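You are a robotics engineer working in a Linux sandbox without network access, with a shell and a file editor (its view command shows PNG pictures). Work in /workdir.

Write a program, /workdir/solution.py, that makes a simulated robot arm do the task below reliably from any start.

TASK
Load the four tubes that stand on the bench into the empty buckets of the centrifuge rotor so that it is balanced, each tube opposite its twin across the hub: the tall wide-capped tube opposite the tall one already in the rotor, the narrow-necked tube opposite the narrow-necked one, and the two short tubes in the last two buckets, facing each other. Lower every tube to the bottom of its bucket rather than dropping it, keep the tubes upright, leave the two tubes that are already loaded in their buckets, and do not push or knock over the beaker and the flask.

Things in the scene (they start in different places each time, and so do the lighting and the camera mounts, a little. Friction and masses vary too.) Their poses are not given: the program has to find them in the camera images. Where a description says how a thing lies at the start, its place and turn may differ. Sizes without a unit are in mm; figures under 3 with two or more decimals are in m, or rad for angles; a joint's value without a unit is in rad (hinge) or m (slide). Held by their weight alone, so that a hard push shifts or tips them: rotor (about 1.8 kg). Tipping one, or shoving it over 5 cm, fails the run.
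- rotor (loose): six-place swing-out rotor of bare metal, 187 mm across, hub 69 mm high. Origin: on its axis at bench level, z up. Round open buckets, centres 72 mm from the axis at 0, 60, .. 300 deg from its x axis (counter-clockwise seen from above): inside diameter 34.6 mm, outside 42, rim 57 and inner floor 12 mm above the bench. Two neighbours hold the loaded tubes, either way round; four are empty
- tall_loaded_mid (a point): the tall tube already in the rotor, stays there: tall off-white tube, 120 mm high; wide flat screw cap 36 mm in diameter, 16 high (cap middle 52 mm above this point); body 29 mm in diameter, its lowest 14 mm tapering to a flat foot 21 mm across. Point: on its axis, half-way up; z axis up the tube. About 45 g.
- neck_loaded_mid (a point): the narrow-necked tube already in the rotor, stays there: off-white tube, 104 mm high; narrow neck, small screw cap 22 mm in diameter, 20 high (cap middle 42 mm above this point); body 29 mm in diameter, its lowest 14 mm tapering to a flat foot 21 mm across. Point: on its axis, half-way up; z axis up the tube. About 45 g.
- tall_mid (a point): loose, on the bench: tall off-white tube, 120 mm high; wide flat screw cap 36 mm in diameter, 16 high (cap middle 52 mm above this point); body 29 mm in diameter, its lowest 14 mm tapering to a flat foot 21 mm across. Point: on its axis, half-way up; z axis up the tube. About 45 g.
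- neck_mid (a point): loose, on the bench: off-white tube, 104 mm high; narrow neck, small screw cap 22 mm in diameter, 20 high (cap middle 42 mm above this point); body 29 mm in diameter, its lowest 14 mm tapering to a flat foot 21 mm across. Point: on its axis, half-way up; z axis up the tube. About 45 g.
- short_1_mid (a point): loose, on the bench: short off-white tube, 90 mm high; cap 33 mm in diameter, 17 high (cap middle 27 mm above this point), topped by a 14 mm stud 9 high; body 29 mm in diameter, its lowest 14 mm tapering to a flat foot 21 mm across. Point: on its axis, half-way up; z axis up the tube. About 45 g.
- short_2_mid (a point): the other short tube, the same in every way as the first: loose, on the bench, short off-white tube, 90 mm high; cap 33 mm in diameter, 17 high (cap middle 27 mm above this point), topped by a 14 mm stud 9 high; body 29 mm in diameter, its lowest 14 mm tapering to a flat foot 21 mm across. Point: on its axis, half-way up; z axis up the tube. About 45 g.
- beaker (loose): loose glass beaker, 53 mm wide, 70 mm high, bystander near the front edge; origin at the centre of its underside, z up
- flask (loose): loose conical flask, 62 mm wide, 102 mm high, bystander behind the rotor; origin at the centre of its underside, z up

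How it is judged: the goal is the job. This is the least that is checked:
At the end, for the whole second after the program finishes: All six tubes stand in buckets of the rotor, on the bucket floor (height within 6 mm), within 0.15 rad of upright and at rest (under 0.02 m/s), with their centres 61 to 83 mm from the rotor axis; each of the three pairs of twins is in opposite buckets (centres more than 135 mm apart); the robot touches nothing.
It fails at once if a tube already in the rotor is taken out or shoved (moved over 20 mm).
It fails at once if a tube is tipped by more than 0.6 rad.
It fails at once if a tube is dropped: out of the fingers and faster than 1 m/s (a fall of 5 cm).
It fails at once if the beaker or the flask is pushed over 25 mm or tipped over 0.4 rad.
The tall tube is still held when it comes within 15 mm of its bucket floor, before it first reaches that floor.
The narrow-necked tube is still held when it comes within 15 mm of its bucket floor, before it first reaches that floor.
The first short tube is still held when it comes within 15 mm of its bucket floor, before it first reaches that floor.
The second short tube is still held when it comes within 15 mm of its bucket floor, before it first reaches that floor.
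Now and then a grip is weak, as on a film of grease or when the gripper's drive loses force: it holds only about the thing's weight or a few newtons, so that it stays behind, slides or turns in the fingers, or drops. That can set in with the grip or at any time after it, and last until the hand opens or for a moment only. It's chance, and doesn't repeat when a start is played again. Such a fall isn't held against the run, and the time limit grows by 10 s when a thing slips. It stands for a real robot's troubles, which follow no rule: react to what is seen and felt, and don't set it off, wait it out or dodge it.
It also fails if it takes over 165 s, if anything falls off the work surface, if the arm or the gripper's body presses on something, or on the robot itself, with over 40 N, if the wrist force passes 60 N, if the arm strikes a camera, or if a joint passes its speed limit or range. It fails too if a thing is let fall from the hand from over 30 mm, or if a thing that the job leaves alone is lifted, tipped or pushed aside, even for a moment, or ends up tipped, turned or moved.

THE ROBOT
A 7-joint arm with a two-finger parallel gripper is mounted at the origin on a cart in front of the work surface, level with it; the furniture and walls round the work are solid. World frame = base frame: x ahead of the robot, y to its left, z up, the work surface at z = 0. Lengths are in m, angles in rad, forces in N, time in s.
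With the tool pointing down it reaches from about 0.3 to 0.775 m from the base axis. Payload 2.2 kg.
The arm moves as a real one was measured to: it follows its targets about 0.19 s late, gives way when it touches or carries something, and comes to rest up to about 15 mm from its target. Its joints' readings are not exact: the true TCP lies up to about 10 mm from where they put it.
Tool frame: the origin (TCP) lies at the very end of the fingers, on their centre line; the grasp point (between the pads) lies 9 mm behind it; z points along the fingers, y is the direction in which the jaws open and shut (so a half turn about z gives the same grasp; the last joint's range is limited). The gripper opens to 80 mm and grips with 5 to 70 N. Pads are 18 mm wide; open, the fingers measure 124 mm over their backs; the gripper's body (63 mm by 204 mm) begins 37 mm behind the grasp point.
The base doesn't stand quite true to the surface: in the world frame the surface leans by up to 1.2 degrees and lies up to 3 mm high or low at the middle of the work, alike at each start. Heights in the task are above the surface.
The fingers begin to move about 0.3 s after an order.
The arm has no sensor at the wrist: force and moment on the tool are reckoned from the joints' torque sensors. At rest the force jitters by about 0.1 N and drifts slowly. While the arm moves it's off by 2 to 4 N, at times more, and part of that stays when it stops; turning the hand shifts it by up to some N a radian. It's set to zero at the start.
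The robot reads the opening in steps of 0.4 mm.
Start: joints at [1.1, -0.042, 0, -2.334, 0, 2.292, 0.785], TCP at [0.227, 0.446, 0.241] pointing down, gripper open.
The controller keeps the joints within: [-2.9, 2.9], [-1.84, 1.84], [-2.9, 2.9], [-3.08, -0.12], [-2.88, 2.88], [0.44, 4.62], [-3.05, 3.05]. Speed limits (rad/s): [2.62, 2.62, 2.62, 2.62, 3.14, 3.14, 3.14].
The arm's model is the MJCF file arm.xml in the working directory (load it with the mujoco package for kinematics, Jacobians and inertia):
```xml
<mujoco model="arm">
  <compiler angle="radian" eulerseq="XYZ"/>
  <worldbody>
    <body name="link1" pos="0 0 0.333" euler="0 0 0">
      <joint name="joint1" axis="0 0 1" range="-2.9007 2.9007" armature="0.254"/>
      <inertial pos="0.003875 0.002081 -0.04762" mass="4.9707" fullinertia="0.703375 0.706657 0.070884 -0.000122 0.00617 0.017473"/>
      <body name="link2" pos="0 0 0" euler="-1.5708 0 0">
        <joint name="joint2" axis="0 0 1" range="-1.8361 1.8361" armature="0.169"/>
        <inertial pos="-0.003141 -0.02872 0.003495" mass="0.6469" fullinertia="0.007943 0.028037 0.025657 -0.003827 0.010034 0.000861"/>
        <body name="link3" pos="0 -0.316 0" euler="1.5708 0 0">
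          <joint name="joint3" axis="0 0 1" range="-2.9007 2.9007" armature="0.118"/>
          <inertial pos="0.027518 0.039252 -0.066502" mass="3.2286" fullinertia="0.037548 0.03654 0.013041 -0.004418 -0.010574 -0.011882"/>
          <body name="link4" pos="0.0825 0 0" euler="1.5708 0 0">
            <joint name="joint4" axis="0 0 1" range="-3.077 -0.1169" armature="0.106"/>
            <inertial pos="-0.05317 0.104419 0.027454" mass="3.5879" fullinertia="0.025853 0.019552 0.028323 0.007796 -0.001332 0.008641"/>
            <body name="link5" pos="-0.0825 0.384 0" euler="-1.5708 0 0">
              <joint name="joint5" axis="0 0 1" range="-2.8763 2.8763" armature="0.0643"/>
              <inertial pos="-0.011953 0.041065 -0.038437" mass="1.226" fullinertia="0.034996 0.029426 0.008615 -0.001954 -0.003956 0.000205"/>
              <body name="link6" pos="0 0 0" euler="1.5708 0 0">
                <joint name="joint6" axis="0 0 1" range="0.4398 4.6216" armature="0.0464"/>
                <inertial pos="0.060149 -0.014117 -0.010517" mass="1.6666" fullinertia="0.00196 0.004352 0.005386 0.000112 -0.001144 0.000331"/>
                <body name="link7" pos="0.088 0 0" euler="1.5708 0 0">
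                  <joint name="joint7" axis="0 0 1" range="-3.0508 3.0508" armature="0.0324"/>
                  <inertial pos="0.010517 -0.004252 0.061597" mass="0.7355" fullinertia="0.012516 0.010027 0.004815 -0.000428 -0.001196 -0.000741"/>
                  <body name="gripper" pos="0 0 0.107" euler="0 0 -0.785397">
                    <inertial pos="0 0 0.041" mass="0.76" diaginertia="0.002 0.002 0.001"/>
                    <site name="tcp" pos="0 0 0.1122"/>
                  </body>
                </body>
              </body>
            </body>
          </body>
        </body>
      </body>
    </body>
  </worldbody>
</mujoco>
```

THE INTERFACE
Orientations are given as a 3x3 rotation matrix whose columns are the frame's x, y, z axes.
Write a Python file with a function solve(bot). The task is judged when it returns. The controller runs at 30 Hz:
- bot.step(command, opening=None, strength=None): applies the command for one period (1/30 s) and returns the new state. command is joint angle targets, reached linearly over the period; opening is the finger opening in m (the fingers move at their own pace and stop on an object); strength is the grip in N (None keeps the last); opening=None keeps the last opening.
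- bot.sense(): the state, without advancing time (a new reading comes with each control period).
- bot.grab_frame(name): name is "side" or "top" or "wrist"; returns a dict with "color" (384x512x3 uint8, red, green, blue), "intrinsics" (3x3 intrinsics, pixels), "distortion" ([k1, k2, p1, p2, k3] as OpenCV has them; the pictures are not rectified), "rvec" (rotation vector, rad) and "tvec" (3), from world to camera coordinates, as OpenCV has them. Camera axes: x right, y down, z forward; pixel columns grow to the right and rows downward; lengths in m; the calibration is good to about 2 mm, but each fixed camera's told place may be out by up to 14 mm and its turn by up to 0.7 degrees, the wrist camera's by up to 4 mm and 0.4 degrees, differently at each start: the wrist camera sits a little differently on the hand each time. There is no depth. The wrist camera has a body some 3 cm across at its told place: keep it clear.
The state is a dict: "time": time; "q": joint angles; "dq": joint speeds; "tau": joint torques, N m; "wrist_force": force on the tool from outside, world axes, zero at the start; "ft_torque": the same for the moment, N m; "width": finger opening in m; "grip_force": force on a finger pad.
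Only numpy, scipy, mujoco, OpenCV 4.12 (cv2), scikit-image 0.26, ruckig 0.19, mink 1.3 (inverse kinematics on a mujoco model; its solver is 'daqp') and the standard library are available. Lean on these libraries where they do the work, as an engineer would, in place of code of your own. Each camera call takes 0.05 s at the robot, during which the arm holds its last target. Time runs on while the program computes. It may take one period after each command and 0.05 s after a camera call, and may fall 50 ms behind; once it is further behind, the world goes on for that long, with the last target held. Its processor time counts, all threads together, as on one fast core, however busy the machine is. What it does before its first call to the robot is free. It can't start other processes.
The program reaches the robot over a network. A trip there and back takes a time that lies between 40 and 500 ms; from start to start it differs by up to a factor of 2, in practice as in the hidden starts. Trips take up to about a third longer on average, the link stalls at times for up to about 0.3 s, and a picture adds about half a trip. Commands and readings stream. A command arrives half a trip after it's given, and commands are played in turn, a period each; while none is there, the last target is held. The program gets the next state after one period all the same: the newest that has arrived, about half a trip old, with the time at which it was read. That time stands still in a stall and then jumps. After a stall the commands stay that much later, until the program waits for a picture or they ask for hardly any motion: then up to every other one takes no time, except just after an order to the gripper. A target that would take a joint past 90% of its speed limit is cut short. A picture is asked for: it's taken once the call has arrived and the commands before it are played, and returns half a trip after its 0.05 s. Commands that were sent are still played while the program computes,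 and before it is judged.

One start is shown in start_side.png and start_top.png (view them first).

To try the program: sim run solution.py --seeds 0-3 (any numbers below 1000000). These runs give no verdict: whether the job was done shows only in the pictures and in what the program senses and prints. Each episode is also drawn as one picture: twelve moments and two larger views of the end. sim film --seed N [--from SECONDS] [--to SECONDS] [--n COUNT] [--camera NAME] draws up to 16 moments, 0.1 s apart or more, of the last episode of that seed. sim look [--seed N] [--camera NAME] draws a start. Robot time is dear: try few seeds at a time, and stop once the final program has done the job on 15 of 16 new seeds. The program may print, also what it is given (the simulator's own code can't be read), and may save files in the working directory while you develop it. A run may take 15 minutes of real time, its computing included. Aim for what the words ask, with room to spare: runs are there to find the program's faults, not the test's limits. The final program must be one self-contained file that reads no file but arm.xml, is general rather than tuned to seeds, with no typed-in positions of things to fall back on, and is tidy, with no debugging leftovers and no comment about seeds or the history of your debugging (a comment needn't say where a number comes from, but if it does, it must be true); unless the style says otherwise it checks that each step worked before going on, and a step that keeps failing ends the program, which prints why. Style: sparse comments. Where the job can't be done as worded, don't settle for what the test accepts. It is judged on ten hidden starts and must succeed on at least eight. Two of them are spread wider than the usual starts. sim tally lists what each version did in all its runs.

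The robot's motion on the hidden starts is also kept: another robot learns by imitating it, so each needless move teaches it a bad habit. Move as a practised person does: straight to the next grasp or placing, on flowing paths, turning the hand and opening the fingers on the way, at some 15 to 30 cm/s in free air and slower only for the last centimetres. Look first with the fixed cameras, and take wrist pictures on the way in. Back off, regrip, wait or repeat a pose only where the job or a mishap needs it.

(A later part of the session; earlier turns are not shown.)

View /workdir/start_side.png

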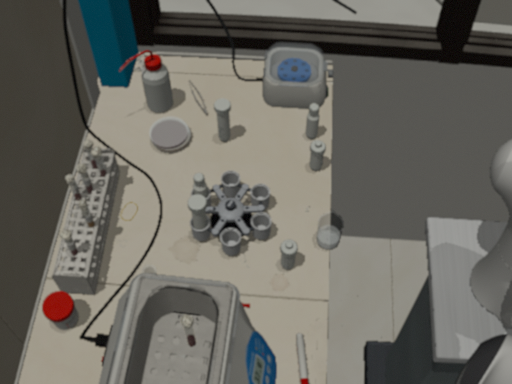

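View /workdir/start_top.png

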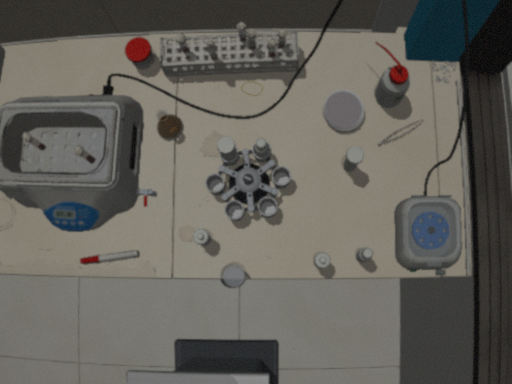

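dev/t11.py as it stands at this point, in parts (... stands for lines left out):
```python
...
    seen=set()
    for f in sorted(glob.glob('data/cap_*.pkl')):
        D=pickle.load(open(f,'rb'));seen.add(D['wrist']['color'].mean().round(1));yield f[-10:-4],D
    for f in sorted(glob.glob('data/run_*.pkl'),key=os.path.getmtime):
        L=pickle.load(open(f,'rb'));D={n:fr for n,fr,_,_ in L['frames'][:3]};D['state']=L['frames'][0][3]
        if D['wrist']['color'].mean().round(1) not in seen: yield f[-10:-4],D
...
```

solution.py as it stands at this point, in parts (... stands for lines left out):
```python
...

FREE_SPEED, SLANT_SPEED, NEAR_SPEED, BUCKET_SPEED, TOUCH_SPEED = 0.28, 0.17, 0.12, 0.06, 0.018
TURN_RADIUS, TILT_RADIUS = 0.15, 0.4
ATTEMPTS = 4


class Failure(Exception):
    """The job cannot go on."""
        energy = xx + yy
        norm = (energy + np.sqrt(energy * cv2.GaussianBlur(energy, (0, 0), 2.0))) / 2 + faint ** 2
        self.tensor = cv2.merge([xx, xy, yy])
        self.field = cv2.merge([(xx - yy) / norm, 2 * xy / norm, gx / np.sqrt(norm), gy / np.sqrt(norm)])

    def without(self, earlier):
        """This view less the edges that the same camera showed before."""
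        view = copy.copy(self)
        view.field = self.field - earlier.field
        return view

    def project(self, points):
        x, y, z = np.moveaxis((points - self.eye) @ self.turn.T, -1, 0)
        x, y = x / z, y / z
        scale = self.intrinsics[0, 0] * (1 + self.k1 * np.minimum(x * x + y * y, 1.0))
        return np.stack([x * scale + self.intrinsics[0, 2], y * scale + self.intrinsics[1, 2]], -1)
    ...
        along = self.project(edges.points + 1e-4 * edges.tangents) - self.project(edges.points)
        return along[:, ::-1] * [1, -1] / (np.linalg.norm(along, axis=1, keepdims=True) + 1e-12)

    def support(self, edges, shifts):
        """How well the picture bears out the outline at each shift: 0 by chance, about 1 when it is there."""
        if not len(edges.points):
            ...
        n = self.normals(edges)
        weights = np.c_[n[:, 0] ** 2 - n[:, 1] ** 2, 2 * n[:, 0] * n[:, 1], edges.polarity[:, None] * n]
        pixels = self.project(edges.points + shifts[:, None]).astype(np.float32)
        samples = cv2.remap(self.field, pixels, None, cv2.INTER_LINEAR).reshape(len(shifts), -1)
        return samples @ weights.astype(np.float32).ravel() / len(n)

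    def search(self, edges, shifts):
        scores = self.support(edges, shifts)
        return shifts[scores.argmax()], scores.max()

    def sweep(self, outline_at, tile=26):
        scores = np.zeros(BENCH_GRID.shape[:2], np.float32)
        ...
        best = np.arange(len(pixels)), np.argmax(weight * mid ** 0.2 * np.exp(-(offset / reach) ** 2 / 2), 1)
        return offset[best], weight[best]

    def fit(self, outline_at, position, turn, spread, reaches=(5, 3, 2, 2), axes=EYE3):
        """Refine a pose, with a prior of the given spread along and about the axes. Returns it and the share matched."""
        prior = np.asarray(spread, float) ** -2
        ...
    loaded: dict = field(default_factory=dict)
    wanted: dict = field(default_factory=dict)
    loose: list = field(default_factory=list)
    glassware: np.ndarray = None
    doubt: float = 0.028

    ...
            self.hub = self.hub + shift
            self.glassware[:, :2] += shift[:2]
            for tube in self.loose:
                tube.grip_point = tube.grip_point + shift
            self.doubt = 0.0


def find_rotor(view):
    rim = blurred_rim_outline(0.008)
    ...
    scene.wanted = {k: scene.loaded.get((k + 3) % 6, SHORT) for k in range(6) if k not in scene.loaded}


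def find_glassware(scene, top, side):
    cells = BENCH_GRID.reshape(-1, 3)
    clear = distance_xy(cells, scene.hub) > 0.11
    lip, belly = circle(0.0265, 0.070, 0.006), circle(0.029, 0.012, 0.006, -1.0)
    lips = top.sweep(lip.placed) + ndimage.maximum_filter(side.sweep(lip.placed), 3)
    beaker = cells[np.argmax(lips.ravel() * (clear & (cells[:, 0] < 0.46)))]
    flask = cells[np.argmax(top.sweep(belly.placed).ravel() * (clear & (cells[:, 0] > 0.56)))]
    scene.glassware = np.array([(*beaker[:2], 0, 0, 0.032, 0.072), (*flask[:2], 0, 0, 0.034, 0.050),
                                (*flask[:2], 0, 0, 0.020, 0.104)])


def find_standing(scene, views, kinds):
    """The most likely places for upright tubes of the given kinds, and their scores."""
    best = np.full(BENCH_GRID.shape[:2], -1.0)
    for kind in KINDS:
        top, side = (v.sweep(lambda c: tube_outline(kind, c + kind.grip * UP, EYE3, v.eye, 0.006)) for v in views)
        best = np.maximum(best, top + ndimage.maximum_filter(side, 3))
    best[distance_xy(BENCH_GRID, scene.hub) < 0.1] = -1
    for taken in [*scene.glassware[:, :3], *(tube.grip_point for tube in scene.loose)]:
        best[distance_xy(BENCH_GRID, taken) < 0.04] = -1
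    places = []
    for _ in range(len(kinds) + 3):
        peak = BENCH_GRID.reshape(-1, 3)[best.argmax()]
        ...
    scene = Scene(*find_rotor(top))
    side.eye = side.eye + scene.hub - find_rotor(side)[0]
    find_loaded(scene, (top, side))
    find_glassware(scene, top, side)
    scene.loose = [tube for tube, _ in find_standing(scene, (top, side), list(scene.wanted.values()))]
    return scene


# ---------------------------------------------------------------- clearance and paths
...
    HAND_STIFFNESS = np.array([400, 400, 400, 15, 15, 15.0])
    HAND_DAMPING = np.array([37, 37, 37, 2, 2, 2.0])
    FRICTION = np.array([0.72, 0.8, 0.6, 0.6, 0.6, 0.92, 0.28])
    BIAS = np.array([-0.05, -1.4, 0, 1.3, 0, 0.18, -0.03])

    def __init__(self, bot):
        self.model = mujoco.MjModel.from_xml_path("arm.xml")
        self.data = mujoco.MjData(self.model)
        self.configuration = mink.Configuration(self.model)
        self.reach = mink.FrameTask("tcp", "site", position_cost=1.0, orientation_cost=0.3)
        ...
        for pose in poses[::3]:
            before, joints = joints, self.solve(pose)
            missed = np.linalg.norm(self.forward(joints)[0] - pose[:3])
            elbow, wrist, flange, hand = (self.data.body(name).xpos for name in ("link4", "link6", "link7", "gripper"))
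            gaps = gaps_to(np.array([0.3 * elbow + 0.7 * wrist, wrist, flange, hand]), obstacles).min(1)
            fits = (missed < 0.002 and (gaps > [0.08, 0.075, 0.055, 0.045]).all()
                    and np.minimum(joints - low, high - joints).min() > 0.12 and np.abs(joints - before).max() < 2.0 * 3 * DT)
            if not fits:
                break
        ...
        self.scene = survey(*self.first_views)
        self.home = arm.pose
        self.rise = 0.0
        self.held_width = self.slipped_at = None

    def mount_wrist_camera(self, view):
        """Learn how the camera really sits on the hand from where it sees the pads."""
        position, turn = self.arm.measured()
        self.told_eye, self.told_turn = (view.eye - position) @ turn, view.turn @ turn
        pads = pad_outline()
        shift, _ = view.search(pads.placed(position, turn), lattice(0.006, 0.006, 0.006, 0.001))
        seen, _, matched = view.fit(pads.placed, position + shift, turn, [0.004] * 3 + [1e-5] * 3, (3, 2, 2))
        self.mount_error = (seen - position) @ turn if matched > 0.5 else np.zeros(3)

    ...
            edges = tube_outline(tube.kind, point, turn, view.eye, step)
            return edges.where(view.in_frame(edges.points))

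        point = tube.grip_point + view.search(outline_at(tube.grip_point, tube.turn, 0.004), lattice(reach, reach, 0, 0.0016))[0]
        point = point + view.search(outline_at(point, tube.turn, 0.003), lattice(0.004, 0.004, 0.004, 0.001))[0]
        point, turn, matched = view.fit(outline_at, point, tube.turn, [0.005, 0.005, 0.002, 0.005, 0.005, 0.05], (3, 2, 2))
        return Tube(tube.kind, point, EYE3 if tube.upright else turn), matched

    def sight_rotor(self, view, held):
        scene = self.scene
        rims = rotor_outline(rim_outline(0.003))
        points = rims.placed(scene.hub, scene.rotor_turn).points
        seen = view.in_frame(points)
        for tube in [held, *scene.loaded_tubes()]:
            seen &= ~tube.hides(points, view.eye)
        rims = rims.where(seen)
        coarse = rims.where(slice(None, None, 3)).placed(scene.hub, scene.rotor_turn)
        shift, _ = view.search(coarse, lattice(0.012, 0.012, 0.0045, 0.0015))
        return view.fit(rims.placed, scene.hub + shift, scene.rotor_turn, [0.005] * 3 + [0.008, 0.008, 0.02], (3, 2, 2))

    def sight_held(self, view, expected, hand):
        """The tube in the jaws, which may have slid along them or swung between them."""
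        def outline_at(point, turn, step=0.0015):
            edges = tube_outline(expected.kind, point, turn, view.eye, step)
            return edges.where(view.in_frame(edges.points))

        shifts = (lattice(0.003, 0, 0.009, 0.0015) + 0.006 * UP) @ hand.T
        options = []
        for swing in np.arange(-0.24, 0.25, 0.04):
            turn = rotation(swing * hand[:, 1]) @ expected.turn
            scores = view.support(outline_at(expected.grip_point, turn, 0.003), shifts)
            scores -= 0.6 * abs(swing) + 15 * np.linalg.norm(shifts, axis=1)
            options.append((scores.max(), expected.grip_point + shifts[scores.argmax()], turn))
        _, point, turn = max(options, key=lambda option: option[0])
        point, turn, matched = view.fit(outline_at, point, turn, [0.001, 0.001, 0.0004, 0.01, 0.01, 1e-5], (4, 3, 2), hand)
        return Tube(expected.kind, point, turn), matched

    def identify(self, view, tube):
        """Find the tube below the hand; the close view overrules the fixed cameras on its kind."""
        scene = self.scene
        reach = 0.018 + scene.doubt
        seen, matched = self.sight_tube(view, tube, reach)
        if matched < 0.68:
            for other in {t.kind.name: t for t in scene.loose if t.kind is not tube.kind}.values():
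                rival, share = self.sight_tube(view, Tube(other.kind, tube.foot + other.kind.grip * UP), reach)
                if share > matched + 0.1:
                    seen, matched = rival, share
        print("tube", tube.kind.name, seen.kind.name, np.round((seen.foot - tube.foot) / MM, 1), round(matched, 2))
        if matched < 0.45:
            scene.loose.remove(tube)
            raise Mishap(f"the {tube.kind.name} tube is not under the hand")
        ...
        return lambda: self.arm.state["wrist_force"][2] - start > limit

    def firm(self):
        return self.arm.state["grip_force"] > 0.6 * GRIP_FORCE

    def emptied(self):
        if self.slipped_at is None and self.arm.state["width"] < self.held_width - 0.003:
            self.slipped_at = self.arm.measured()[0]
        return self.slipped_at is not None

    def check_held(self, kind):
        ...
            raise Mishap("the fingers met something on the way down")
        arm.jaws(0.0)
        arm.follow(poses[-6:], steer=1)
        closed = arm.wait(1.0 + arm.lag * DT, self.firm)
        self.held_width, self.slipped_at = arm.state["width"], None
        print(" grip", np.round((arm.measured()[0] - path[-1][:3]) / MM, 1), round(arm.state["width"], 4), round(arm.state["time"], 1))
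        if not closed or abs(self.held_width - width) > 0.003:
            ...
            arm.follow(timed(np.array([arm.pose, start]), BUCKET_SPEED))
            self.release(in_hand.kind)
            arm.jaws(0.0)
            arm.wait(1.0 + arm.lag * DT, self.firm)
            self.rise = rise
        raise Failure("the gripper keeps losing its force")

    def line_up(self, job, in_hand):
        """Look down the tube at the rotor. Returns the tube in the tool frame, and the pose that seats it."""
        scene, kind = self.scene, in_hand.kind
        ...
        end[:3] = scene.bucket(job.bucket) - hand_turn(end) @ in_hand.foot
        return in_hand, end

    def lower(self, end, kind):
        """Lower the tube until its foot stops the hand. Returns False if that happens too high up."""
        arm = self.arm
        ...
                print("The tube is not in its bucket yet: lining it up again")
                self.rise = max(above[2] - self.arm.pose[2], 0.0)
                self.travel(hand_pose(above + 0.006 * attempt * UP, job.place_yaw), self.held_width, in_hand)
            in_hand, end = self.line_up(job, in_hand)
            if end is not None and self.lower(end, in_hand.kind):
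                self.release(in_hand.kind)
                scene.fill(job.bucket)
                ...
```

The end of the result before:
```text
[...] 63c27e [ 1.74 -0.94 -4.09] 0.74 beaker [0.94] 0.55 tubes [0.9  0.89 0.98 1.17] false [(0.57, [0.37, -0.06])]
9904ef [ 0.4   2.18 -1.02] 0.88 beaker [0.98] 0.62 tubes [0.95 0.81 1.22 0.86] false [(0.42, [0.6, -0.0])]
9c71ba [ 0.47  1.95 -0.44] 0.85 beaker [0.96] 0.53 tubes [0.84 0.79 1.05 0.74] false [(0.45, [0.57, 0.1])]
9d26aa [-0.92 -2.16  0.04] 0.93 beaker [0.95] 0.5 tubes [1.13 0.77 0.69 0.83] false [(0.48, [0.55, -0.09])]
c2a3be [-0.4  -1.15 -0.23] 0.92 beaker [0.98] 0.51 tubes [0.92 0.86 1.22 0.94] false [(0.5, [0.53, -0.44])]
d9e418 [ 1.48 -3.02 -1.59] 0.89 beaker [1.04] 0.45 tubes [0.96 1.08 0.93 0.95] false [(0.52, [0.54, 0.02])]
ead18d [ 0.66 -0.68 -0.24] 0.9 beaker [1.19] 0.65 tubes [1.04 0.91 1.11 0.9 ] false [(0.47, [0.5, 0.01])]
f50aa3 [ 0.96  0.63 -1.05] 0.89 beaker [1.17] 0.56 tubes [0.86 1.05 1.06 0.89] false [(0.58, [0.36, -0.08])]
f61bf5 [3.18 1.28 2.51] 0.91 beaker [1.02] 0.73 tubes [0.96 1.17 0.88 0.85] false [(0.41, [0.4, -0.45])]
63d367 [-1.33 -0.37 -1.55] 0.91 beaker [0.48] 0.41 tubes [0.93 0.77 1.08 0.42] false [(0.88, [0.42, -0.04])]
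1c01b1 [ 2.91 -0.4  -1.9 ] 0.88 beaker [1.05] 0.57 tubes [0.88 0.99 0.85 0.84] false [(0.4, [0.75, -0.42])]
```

View /workdir/pics/part_1_17.png

```bash
cd /workdir; python dev/show.py 1c01b1
```

View /tmp/p.png

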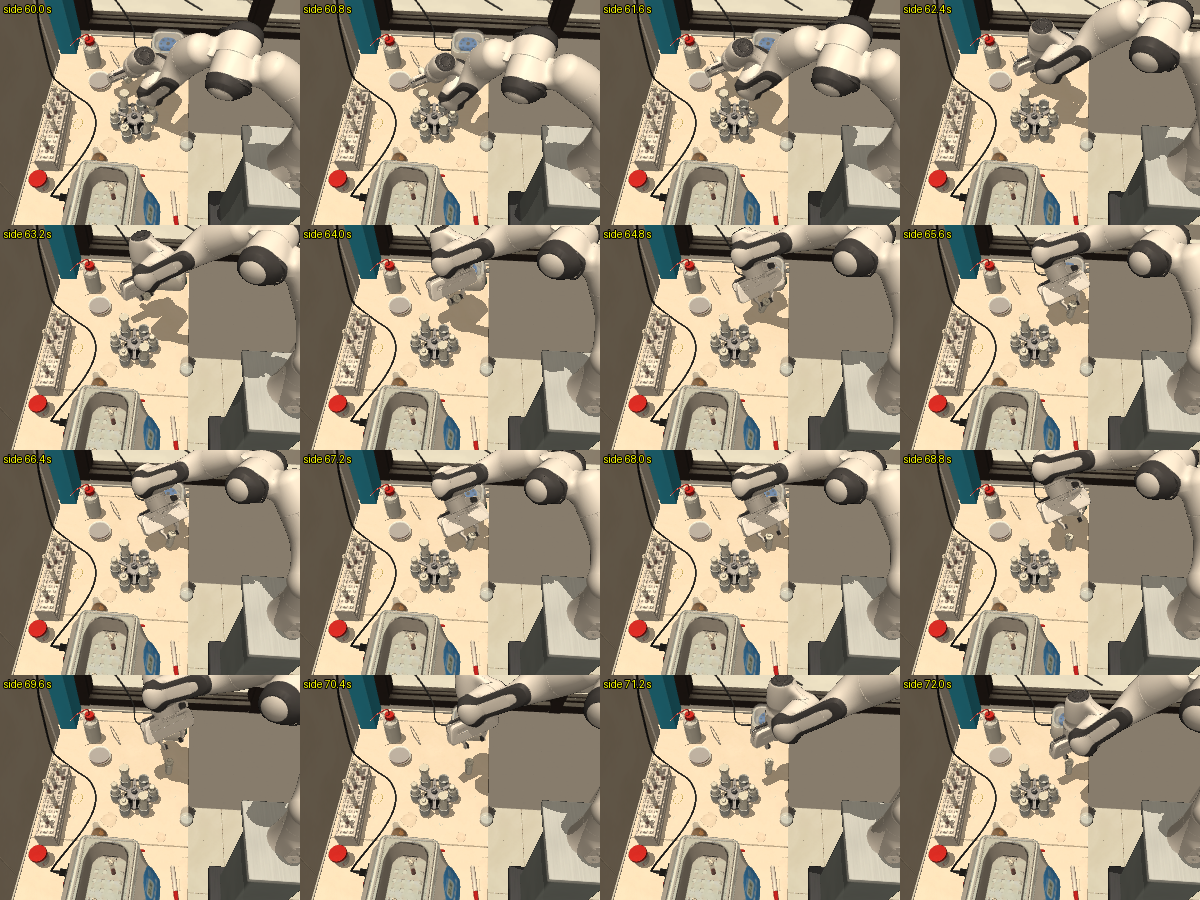

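```text
lag 12
```

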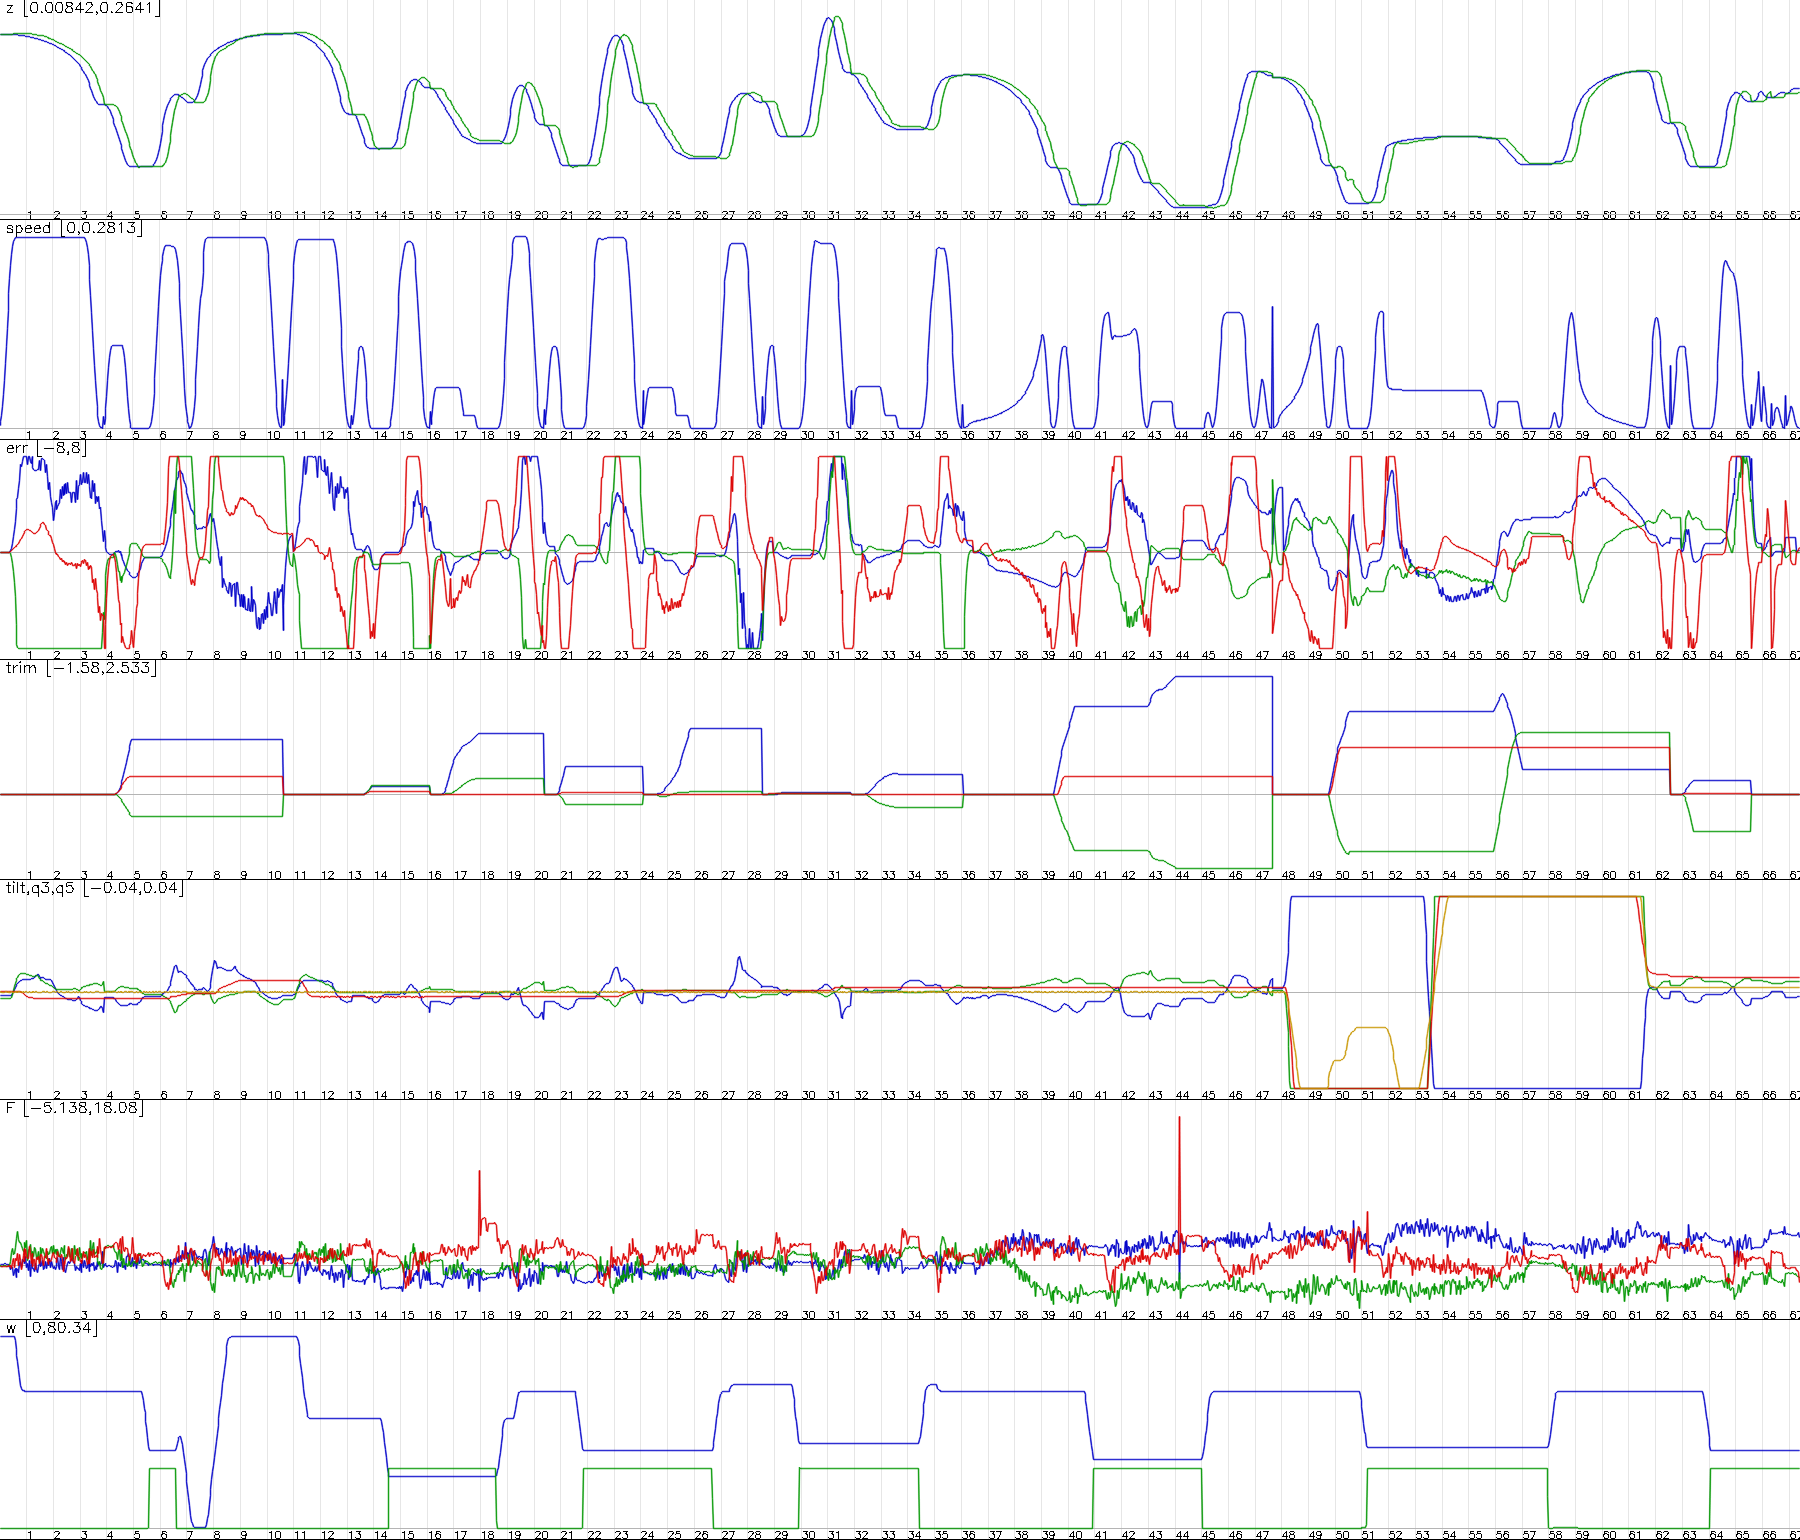

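```bash
cd /workdir; python - <<'E'
s=open('solution.py').read()
def rep(a,b):
    global s
    assert s.count(a)==1,(s.count(a),a); s=s.replace(a,b)
rep('''    def support(self, edges, shifts):''','''    def support(self, edges, shifts, blurred=False):''')
rep("samples = cv2.remap(self.field, pixels,","samples = cv2.remap(self.blurred_field if blurred else self.field, pixels,")
rep('''    def search(self, edges, shifts):
        scores = self.support(edges, shifts)
        return shifts[scores.argmax()], scores.max()
''','''    def search(self, edges, shifts, step, toll=0.0):
        """The best of the shifts, refined to a third of their step, and its score less a toll per metre."""
        for blurred in (True, False):
            scores = self.support(edges, shifts, blurred) - toll * np.linalg.norm(shifts, axis=1)
            best = shifts[np.argsort(-scores)[:8]]
            shifts = (best[:, None] + lattice(1, 1, 1, 1) * step / 3).reshape(-1, 3)
        return best[0], scores.max()
''')
rep('''gx / np.sqrt(norm), gy / np.sqrt(norm)])
''','''gx / np.sqrt(norm), gy / np.sqrt(norm)])
        self.blurred_field = cv2.GaussianBlur(self.field, (0, 0), 1.2)

    def erase(self, points):
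        """Forget the edges at these points, which something else accounts for."""
        mask = np.ones(self.field.shape[:2], np.float32)
        for pixel in np.rint(self.project(points)).astype(int):
            cv2.circle(mask, pixel.tolist(), 3, 0, -1)
        for image in (self.field, self.blurred_field, self.tensor):
            image *= mask[..., None]
''')
rep("lattice(0.006, 0.006, 0.006, 0.001))","lattice(0.005, 0.005, 0.005, 0.001), 0.001)")
rep('''        point = tube.grip_point + view.search(outline_at(tube.grip_point, tube.turn, 0.004), lattice(reach, reach, 0, 0.0016))[0]
        point = point + view.search(outline_at(point, tube.turn, 0.003), lattice(0.004, 0.004, 0.004, 0.001))[0]
''','''        point = tube.grip_point
        for shifts, step in ((lattice(reach, reach, 0, 0.0016), 0.0016), (lattice(0.004, 0.004, 0.006, 0.001), 0.001)):
            point = point + view.search(outline_at(point, tube.turn, 0.003), shifts, step)[0]
''')
a=s.index("    def sight_rotor(");b=s.index("    def identify(")
s=s[:a]+'''    def sight_rotor(self, view, held):
        """Correct the rotor's pose, searching more widely if it seems to have moved. Returns whether it was seen."""
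        scene = self.scene
        rims = rotor_outline(rim_outline(0.003))
        points = rims.placed(scene.hub, scene.rotor_turn).points
        seen = view.in_frame(points)
        for tube in [held, *scene.loaded_tubes()]:
            seen &= ~tube.hides(points, view.eye)
        rims = rims.where(seen)
        sparse = rims.where(slice(None, None, 3))
        for reach, angles in ((0.0135, [0.0]), (0.024, np.arange(-0.24, 0.25, 0.03))):
            turns = [rotation(angle * UP) @ scene.rotor_turn for angle in angles]
            shifts = lattice(reach, reach, 0.006 * (len(turns) == 1), 0.0015)
            (shift, _), turn = max(((view.search(sparse.placed(scene.hub, turn), shifts, 0.0015), turn) for turn in turns),
                                   key=lambda found: found[0][1])
            hub, turn, matched = view.fit(rims.placed, scene.hub + shift, turn, [0.005] * 3 + [0.008, 0.008, 0.02])
            print(" rotor", np.round((hub - scene.hub) / MM, 1), np.round(hub[2] / MM, 1), round(matched, 2))
            if matched > 0.45:
                scene.hub, scene.rotor_turn = hub, turn
                return True
        return False

    def sight_held(self, view, expected, hand, in_doubt):
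        """The tube in the jaws. It may have slid or swung, but that takes strong evidence after a firm carry."""
        def outline_at(point, turn, step=0.0015):
            edges = tube_outline(expected.kind, point, turn, view.eye, step)
            return edges.where(view.in_frame(edges.points))

        shifts = (lattice(0.003, 0.0015, 0.009, 0.0015) + 0.006 * UP) @ hand.T
        options = []
        for swing in np.arange(-0.24, 0.25, 0.04):
            turn = rotation(swing * hand[:, 1]) @ expected.turn
            shift, score = view.search(outline_at(expected.grip_point, turn, 0.003), shifts, 0.0015, toll=12)
            options.append((score - (0.5 if in_doubt else 2.0) * abs(swing), expected.grip_point + shift, turn))
        TABLE.append([o[0] + (0.5 if in_doubt else 2.0) * abs(w) for o, w in zip(options, np.arange(-0.24, 0.25, 0.04))])
        _, point, turn = max(options, key=lambda option: option[0])
        point, turn, matched = view.fit(outline_at, point, turn, [0.001, 0.001, 0.0005, 0.01, 0.005, 1e-5], axes=hand)
        print(" held", np.round((point - expected.grip_point) @ hand / MM, 1), np.round((Tube(expected.kind, point, turn).foot - expected.foot) @ hand / MM, 1), round(matched, 2))
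        return Tube(expected.kind, point, turn) if matched > 0.35 else expected

'''+s[b:]
rep("ATTEMPTS = 4\n","ATTEMPTS = 4\nTABLE = []\n")
rep("reaches=(5, 3, 2, 2)","reaches=(3, 2, 2)")
s=s.replace(", (3, 2, 2))",")")
a=s.index("    def line_up(");b=s.index("    def lower(")
s=s[:a]+'''    def line_up(self, job, in_hand, in_doubt):
        """Look down the tube at the rotor. Returns the pose that seats the tube, if the rotor is seen."""
        scene = self.scene
        view, position, turn = self.look()
        self.check_held(in_hand.kind)
        expected = in_hand.placed(position, turn)
        if not self.sight_rotor(view, expected):
            return None
        view.erase(rim_outline(0.001).placed(scene.bucket(job.bucket) - BUCKET_FLOOR * UP).points)
        in_hand = self.sight_held(view, expected, turn, in_doubt).seen_in(position, turn)
        end = hand_pose(np.zeros(3), job.place_yaw)
        lean = np.cross(hand_turn(end) @ in_hand.turn[:, 2], UP)
        if np.linalg.norm(lean) > 0.06:
            end[4:] = lean[:2]
        end[:3] = scene.bucket(job.bucket) - hand_turn(end) @ in_hand.foot
        return end

'''+s[b:]
rep("            in_hand, end = self.line_up(job, in_hand)\n","            end = self.line_up(job, in_hand, in_doubt=self.wavered != (attempt % 2 == 1))\n")
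rep('''    def emptied(self):
''','''    def emptied(self):
        """Keeps watch on the grip; true once the tube has left it."""
        self.wavered |= self.arm.state["grip_force"] < 0.9 * GRIP_FORCE
''')
rep('''self.held_width, self.slipped_at = arm.state["width"], None''','''self.held_width, self.slipped_at, self.wavered = arm.state["width"], None, False''')
rep("        self.held_width = self.slipped_at = None\n","        self.held_width, self.slipped_at, self.wavered = None, None, False\n")
rep('''arm.state["grip_force"] > 0.6 * GRIP_FORCE''','''arm.state["grip_force"] > 0.9 * GRIP_FORCE''')
rep('''self.wavered |= self.arm.state["grip_force"] < 0.9 * GRIP_FORCE''','''self.wavered |= not self.firm()''')
rep('''            arm.wait(1.0 + arm.lag * DT, self.firm)
            self.rise = rise''','''            arm.wait(1.0 + arm.lag * DT, self.firm)
            self.rise, self.wavered = rise, False''')
# arm spheres
rep('''            elbow, wrist, flange, hand = (self.data.body(name).xpos for name in ("link4", "link6", "link7", "gripper"))
            gaps = gaps_to(np.array([0.3 * elbow + 0.7 * wrist, wrist, flange, hand]), obstacles).min(1)
            fits = (missed < 0.002 and (gaps > [0.08, 0.075, 0.055, 0.045]).all()
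''','''            centres = [self.data.body(name).xpos + self.data.body(name).xmat.reshape(3, 3) @ at for name, at, _ in self.BULK]
            gaps = gaps_to(np.array(centres), obstacles).min(1) - [radius for *_, radius in self.BULK]
            fits = (missed < 0.002 and gaps.min() > 0
''')
rep('''0.18, -0.03])
''','''0.18, -0.03])
    # Spheres round the forearm and wrist: body, centre, radius.
    BULK = [("link5", (0, 0, -0.22), 0.075), ("link5", (0, 0.08, -0.1), 0.06), ("link5", (0, 0.085, 0), 0.07),
            ("link6", (0, 0, 0), 0.075), ("link7", (0, 0, 0), 0.06), ("gripper", (0, 0, 0), 0.045)]
''')
# survey order
a=s.index("def find_glassware(");b=s.index("def find_standing(")
s=s[:a]+'''def find_glassware(scene, top, side):
    """The beaker by its lip and the flask by its dark contents, as obstacles."""
    cells = BENCH_GRID.reshape(-1, 3)
    clear = distance_xy(cells, scene.hub) > 0.11
    for tube in scene.loose:
        clear &= distance_xy(cells, tube.grip_point) > 0.04
    lip, belly = circle(0.0265, 0.070, 0.006), circle(0.029, 0.012, 0.006, -1.0)
    lips = (top.sweep(lip.placed) + ndimage.maximum_filter(side.sweep(lip.placed), 3)).ravel() * (clear & (cells[:, 0] < 0.48))
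    flask = cells[np.argmax(top.sweep(belly.placed).ravel() * (clear & (cells[:, 0] > 0.56)))]
    found = [(*flask[:2], 0, 0, 0.034, 0.050), (*flask[:2], 0, 0, 0.020, 0.104)]
    if lips.max() > 0.6:
        found.append((*cells[lips.argmax(), :2], 0, 0, 0.032, 0.072))
    scene.glassware = np.array(found)


'''+s[b:]
rep('''    find_glassware(scene, top, side)
    scene.loose = [tube for tube, _ in find_standing(scene, (top, side), list(scene.wanted.values()))]
''','''    scene.loose = [tube for tube, _ in find_standing(scene, (top, side), list(scene.wanted.values()))]
    find_glassware(scene, top, side)
''')
rep('''    for taken in [*scene.glassware[:, :3], *(tube.grip_point for tube in scene.loose)]:
        best[distance_xy(BENCH_GRID, taken) < 0.04] = -1
''','''    best[gaps_to(BENCH_GRID, np.vstack([FURNITURE, scene.glassware])).min(-1) <= 0] = -1
    for tube in scene.standing():
        best[distance_xy(BENCH_GRID, tube.grip_point) < 0.04] = -1
''')
rep("glassware: np.ndarray = None","glassware: np.ndarray = field(default_factory=lambda: np.zeros((0, 6)))")
open('solution.py','w').write(s)
E
cat > dev/replay.py <<'E'
import sys,time,pickle,glob,os,io,contextlib;sys.path.insert(0,'.')
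import solution as S
from solution import *
np.set_printoptions(precision=2,suppress=True,linewidth=200)
def replay(fn):
    L=pickle.load(open(fn,'rb'));fr=iter(L['frames'])
    if any(f[0]!='wrist' for f in L['frames'][3:]) or len(L['frames']) not in (11,12): return False
    class B:
        st=dict(L['frames'][0][3]);n=0
        def sense(s): return s.st
        def grab_frame(s,n): _,f,s.n,st=next(fr);s.st=dict(st);return f
    b=B()
    def step(s,pose,steer=0):
        s.pose=pose;s.state=st=dict(s.state)
        if s.order.get('opening')==0:
            g=next(x[2] for x in L['steps'][b.n:] if x[2]['grip_force']>20);st.update(g);s.frozen=True
        elif s.order: st.update(width=s.order['opening'],grip_force=0.)
        s.order={}
        if not getattr(s,'frozen',0): st['q']=s.solve(pose)
    Arm.step=step;g=Arm.grab
    def grab(s,c): s.frozen=False;return g(s,c)
    Arm.grab=grab
    try: Loader(b).run()
    except (Failure,StopIteration) as e: print('END',repr(e))
    Arm.grab=g;return True
for fn in sorted(glob.glob('data/run_*.pkl'),key=os.path.getmtime):
    o=io.StringIO()
    with contextlib.redirect_stdout(o): ok=replay(fn)
    if ok: print(fn);print('\n'.join(l for l in o.getvalue().splitlines() if l.startswith(('tube',' held',' rotor','END','Mis'))).replace('\n ',' | '))
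T=np.array(S.TABLE);gain=T-T[:,6:7];print(np.sort(gain,0)[-3:])
E
OMP_NUM_THREADS=1 python dev/replay.py;OMP_NUM_THREADS=1 python dev/t11.py | cut -c1-36 | paste - -
```

```text
data/run_5fdf43.pkl
tube narrow-necked narrow-necked [-9.7 -4.3  5.2] 0.76 | rotor [-3.3 -9.3 -0.3] 4.8 0.86 | held [-1.3  0.1 -0.1] [-1.1 -0.1 -0.1] 0.73
tube short short [-6.9 -3.8 -3.8] 0.78 | rotor [-0.7  2.1 -1.2] 3.7 0.84 | held [-0.3  0.1  2.6] [-0.3  0.1  2.6] 0.59
tube tall tall [-5.5 -6.1 -0.8] 0.9 | rotor [ 0.9 -3.4  1.2] 4.9 0.89 | held [ 0.3  0.2 -0.4] [ 0.3  0.9 -0.5] 0.75
tube short short [ -6.5 -10.3  -5.5] 0.75 | rotor [-0.6 -1.7 -2. ] 2.9 0.89 | held [ 0.   0.7 -2. ] [ 0.   0.7 -2. ] 0.5
data/run_8205b9.pkl
tube short short [ 2.3 -6.6  3.7] 0.79 | rotor [ 1.1 -2.   0.6] 4.3 0.73 | held [-2.1  0.   0.9] [ 0.9 -0.   0.9] 0.65
tube short short [-1.8 -4.8 -1.6] 0.8 | rotor [-3.2  2.5 -1. ] 3.3 0.9 | held [ 0.7  0.1 -0.6] [ 0.7 -0.2 -0.6] 0.72
tube narrow-necked narrow-necked [-5.9 -1.4 -1.9] 0.88 | rotor [1.1 1.5 0.9] 4.2 0.96 | held [-0.1  0.3 -0.1] [-0.1  0.8 -0.1] 0.69
tube tall tall [-4.3 -3.5  0.7] 0.91 | rotor [ 1.1 -2.4  0.7] 5.0 0.85 | held [ 0.6  0.4 -0.9] [ 0.7  1.6 -0.9] 0.66
data/run_881da2.pkl
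tube short short [  8.7 -15.2   1.9] 0.88 | rotor [3.7 2.8 2.2] 4.1 0.72 | held [-0.4 -0.  -1.5] [-0.4 -0.1 -1.5] 0.48
tube short short [-1.5 -0.2 -0.2] 0.82 | rotor [-2.8 -1.9 -0.9] 3.2 0.71 | held [ 1.2 -0.  -1. ] [ 1.2  0.2 -1. ] 0.64
tube narrow-necked narrow-necked [-0.2  3.5 -0.4] 0.81 | rotor [2.9 1.8 0.8] 4.0 0.87 | held [-0.3  0.1 -0.5] [-0.2  0.4 -0.5] 0.66
tube tall tall [ 2.6 10.2  2.6] 0.74 | rotor [-0.4  0.4  0.4] 4.4 0.89 | held [-0.5 -0.  -1.1] [-0.5 -0.3 -1.1] 0.61
data/run_ffe506.pkl
tube short short [  1.6 -12.7   1.1] 0.74 | rotor [ 0.7 -1.8  2.1] 3.2 0.75 | held [ 1.  -0.1 -1.1] [ 1.1 -0.2 -1.1] 0.68
tube short short [-1.6 -5.7  3.6] 0.66 | rotor [-1.8 -2.1  0.8] 4.0 0.75 | held [-0.2  0.1 -0.6] [-0.1  0.3 -0.6] 0.51
tube narrow-necked narrow-necked [-5.7 -7.2 -0.9] 0.9 | rotor [1.3 0.  0.7] 4.7 0.55 | held [ 0.6 -0.1 -0.6] [ 0.7 -0.2 -0.6] 0.66
tube tall tall [ 0.1 -0.1  4.7] 0.92 | rotor [-0.6  1.1 -0.7] 4.0 0.81 | held [ 0.1 -0.2 -0.5] [ 0.1 -1.2 -0.5] 0.73
data/run_8b19ec.pkl
tube short short [-18.  -11.1   3.8] 0.79 | rotor [ 3.5 -2.9  1. ] 4.8 0.83 | held [-1.6  0.1 -0.6] [ 1.2 -0.2 -0.6] 0.64
tube narrow-necked narrow-necked [5.2 1.2 0.9] 0.74 | rotor [-0.5 -0.6 -1.3] 3.6 0.91 | held [-2.9  0.5  2.4] [0.7 0.6 2.3] 0.66
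tube tall tall [ 2.4 -2.7 -0.3] 0.74 | rotor [-0.8  0.4 -0.6] 3.0 0.62 | held [-1.9  0.2 -0.1] [ 2.5 -0.4 -0.2] 0.76
tube short short [ 0.5 -0.9 -3.7] 0.63 | rotor [-0.6  2.1 -0. ] 2.9 0.88 | held [-2.5  0.5 -2.9] [-2.5  0.5 -2.9] 0.42
data/run_ad07c4.pkl
tube short short [12.  -8.8  2. ] 0.81 | rotor [7.9 0.2 3.3] 5.3 0.67 | held [-1.3  0.  -0. ] [-1.2 -0.  -0. ] 0.51
tube narrow-necked narrow-necked [7.2 0.8 2.3] 0.79 | rotor [-0.1 -2.4 -0.2] 5.1 0.57 | held [-0.2 -0.4 -0. ] [-0.1 -1.  -0. ] 0.64
tube short short [ 2.1 -4.8 -3.6] 0.82 | rotor [-0.4  0.8 -1.6] 3.5 0.86 | held [ 1.4  0.2 -2.6] [ 1.4  0.5 -2.6] 0.69
tube tall tall [ 4.  -0.1  2.2] 0.92 | rotor [ 1.2 -1.8  0.3] 3.7 0.92 | held [ 0.8  0.1 -1.5] [ 1.   0.5 -1.5] 0.77
data/run_ef9b40.pkl
tube short short [-4.6  1.2  1.9] 0.85 | rotor [ 2.8 -4.   3.4] 5.3 0.74 | held [ 0.7  0.  -0.5] [ 0.7  0.2 -0.5] 0.7
tube narrow-necked narrow-necked [ 2.9 -3.8  1.9] 0.84 | rotor [ 0.6 -2.6 -2.2] 3.2 0.82 | held [-0.6 -0.1  1. ] [-0.6 -0.2  1. ] 0.55
tube short short [ 2.8 -2.8  0.8] 0.84 | rotor [-0.9  2.  -0.6] 2.6 0.9 | held [ 1.2 -0.  -3.6] [ 1.3  0.3 -3.6] 0.67
tube tall tall [-0.8 -2.7 -1.3] 0.81 | rotor [-1.6 -1.5 -0.5] 2.1 0.91 | held [ 0.5  0.3 -3.1] [-8.3  0.2 -3.4] 0.59
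data/run_d27889.pkl
tube short short [ -3.2 -15.9   2.3] 0.79 | rotor [ 2.  -3.8  1.9] 4.2 0.73 | held [-1.9  0.2  0.4] [1.  0.2 0.3] 0.66
tube short short [-4.4 -3.6  0.8] 0.81 | rotor [-0.3  4.4 -0.1] 4.1 0.9 | held [ 1.   0.3 -3.6] [ 1.   0.5 -3.6] 0.52
tube narrow-necked narrow-necked [-3.7 -4.2 -1.8] 0.89 | rotor [ 2.1 -4.4  1.1] 5.2 0.61 | held [ 0.9  0.  -1. ] [ 1.   0.1 -1. ] 0.68
tube tall tall [ 5.3 -2.8  3.9] 0.86 | rotor [-0.9  1.1 -0.5] 4.7 0.84 | held [-0.3 -0.  -0.6] [-0.2 -0.1 -0.6] 0.63
data/run_2a1244.pkl
tube short short [-12.2 -19.3   0.8] 0.59 | rotor [-0.7 -0.2  3.2] 4.0 0.72 | held [ 2.4  0.1 -3.1] [ 2.5 -0.1 -3.1] 0.59
tube narrow-necked narrow-necked [-5.2  2.2  1.9] 0.85 | rotor [-0.4  1.4  1.5] 5.6 0.82 | held [-0.2 -0.1 -0. ] [-0.1 -0.1 -0. ] 0.68
tube tall tall [-6.   1.7  2.3] 0.74 | rotor [-0.9  0.7 -0.9] 4.6 0.88 | held [-0.6  0.3 -0.5] [-5.   0.2 -0.6] 0.49
tube short short [-9.   9.3 -4.4] 0.62 | rotor [-1.2  1.2 -1.7] 2.9 0.91 | held [ 0.   1.6 -3.5] [ 0.1  1.8 -3.5] 0.38
[[-0.02 -0.03 -0.03 -0.    0.01  0.03  0.    0.1   0.03 -0.05 -0.09 -0.15 -0.2 ]
 [ 0.07  0.   -0.02  0.03  0.06  0.08  0.    0.11  0.05 -0.04 -0.08 -0.15 -0.18]
 [ 0.08  0.02  0.01  0.07  0.17  0.09  0.    0.12  0.09  0.03 -0.05 -0.11 -0.12]]
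0e6ebc [-2.52  1.29  1.79] 0.93 beak	1402e0 [-1.8  -1.97  2.46] 0.96 beak
169f39 [ 1.98  0.23 -1.68] 0.84 beak	2c7b48 [-1.44  1.93 -0.88] 0.79 beak
4e9500 [1.25 0.52 3.56] 0.91 beaker 	56d485 [-2.45  0.76  0.96] 0.91 beak
5fe789 [ 0.7   1.74 -2.12] 0.78 beak	63c27e [-1.1   1.45 -0.12] 0.89 beak
9904ef [ 0.4   2.18 -1.01] 0.88 beak	9c71ba [ 0.47  1.95 -0.43] 0.85 beak
9d26aa [-0.92 -2.16  0.05] 0.93 beak	c2a3be [-0.4  -1.15 -0.24] 0.92 beak
d9e418 [ 1.48 -3.02 -1.58] 0.89 beak	ead18d [ 0.64 -0.68 -0.17] 0.89 beak
f50aa3 [ 0.96  0.63 -1.05] 0.89 beak	f61bf5 [3.2  1.3  2.46] 0.92 beaker 
63d367 [-1.33 -0.37 -1.54] 0.91 beak	1c01b1 [ 2.91 -0.4  -1.9 ] 0.88 beak
```

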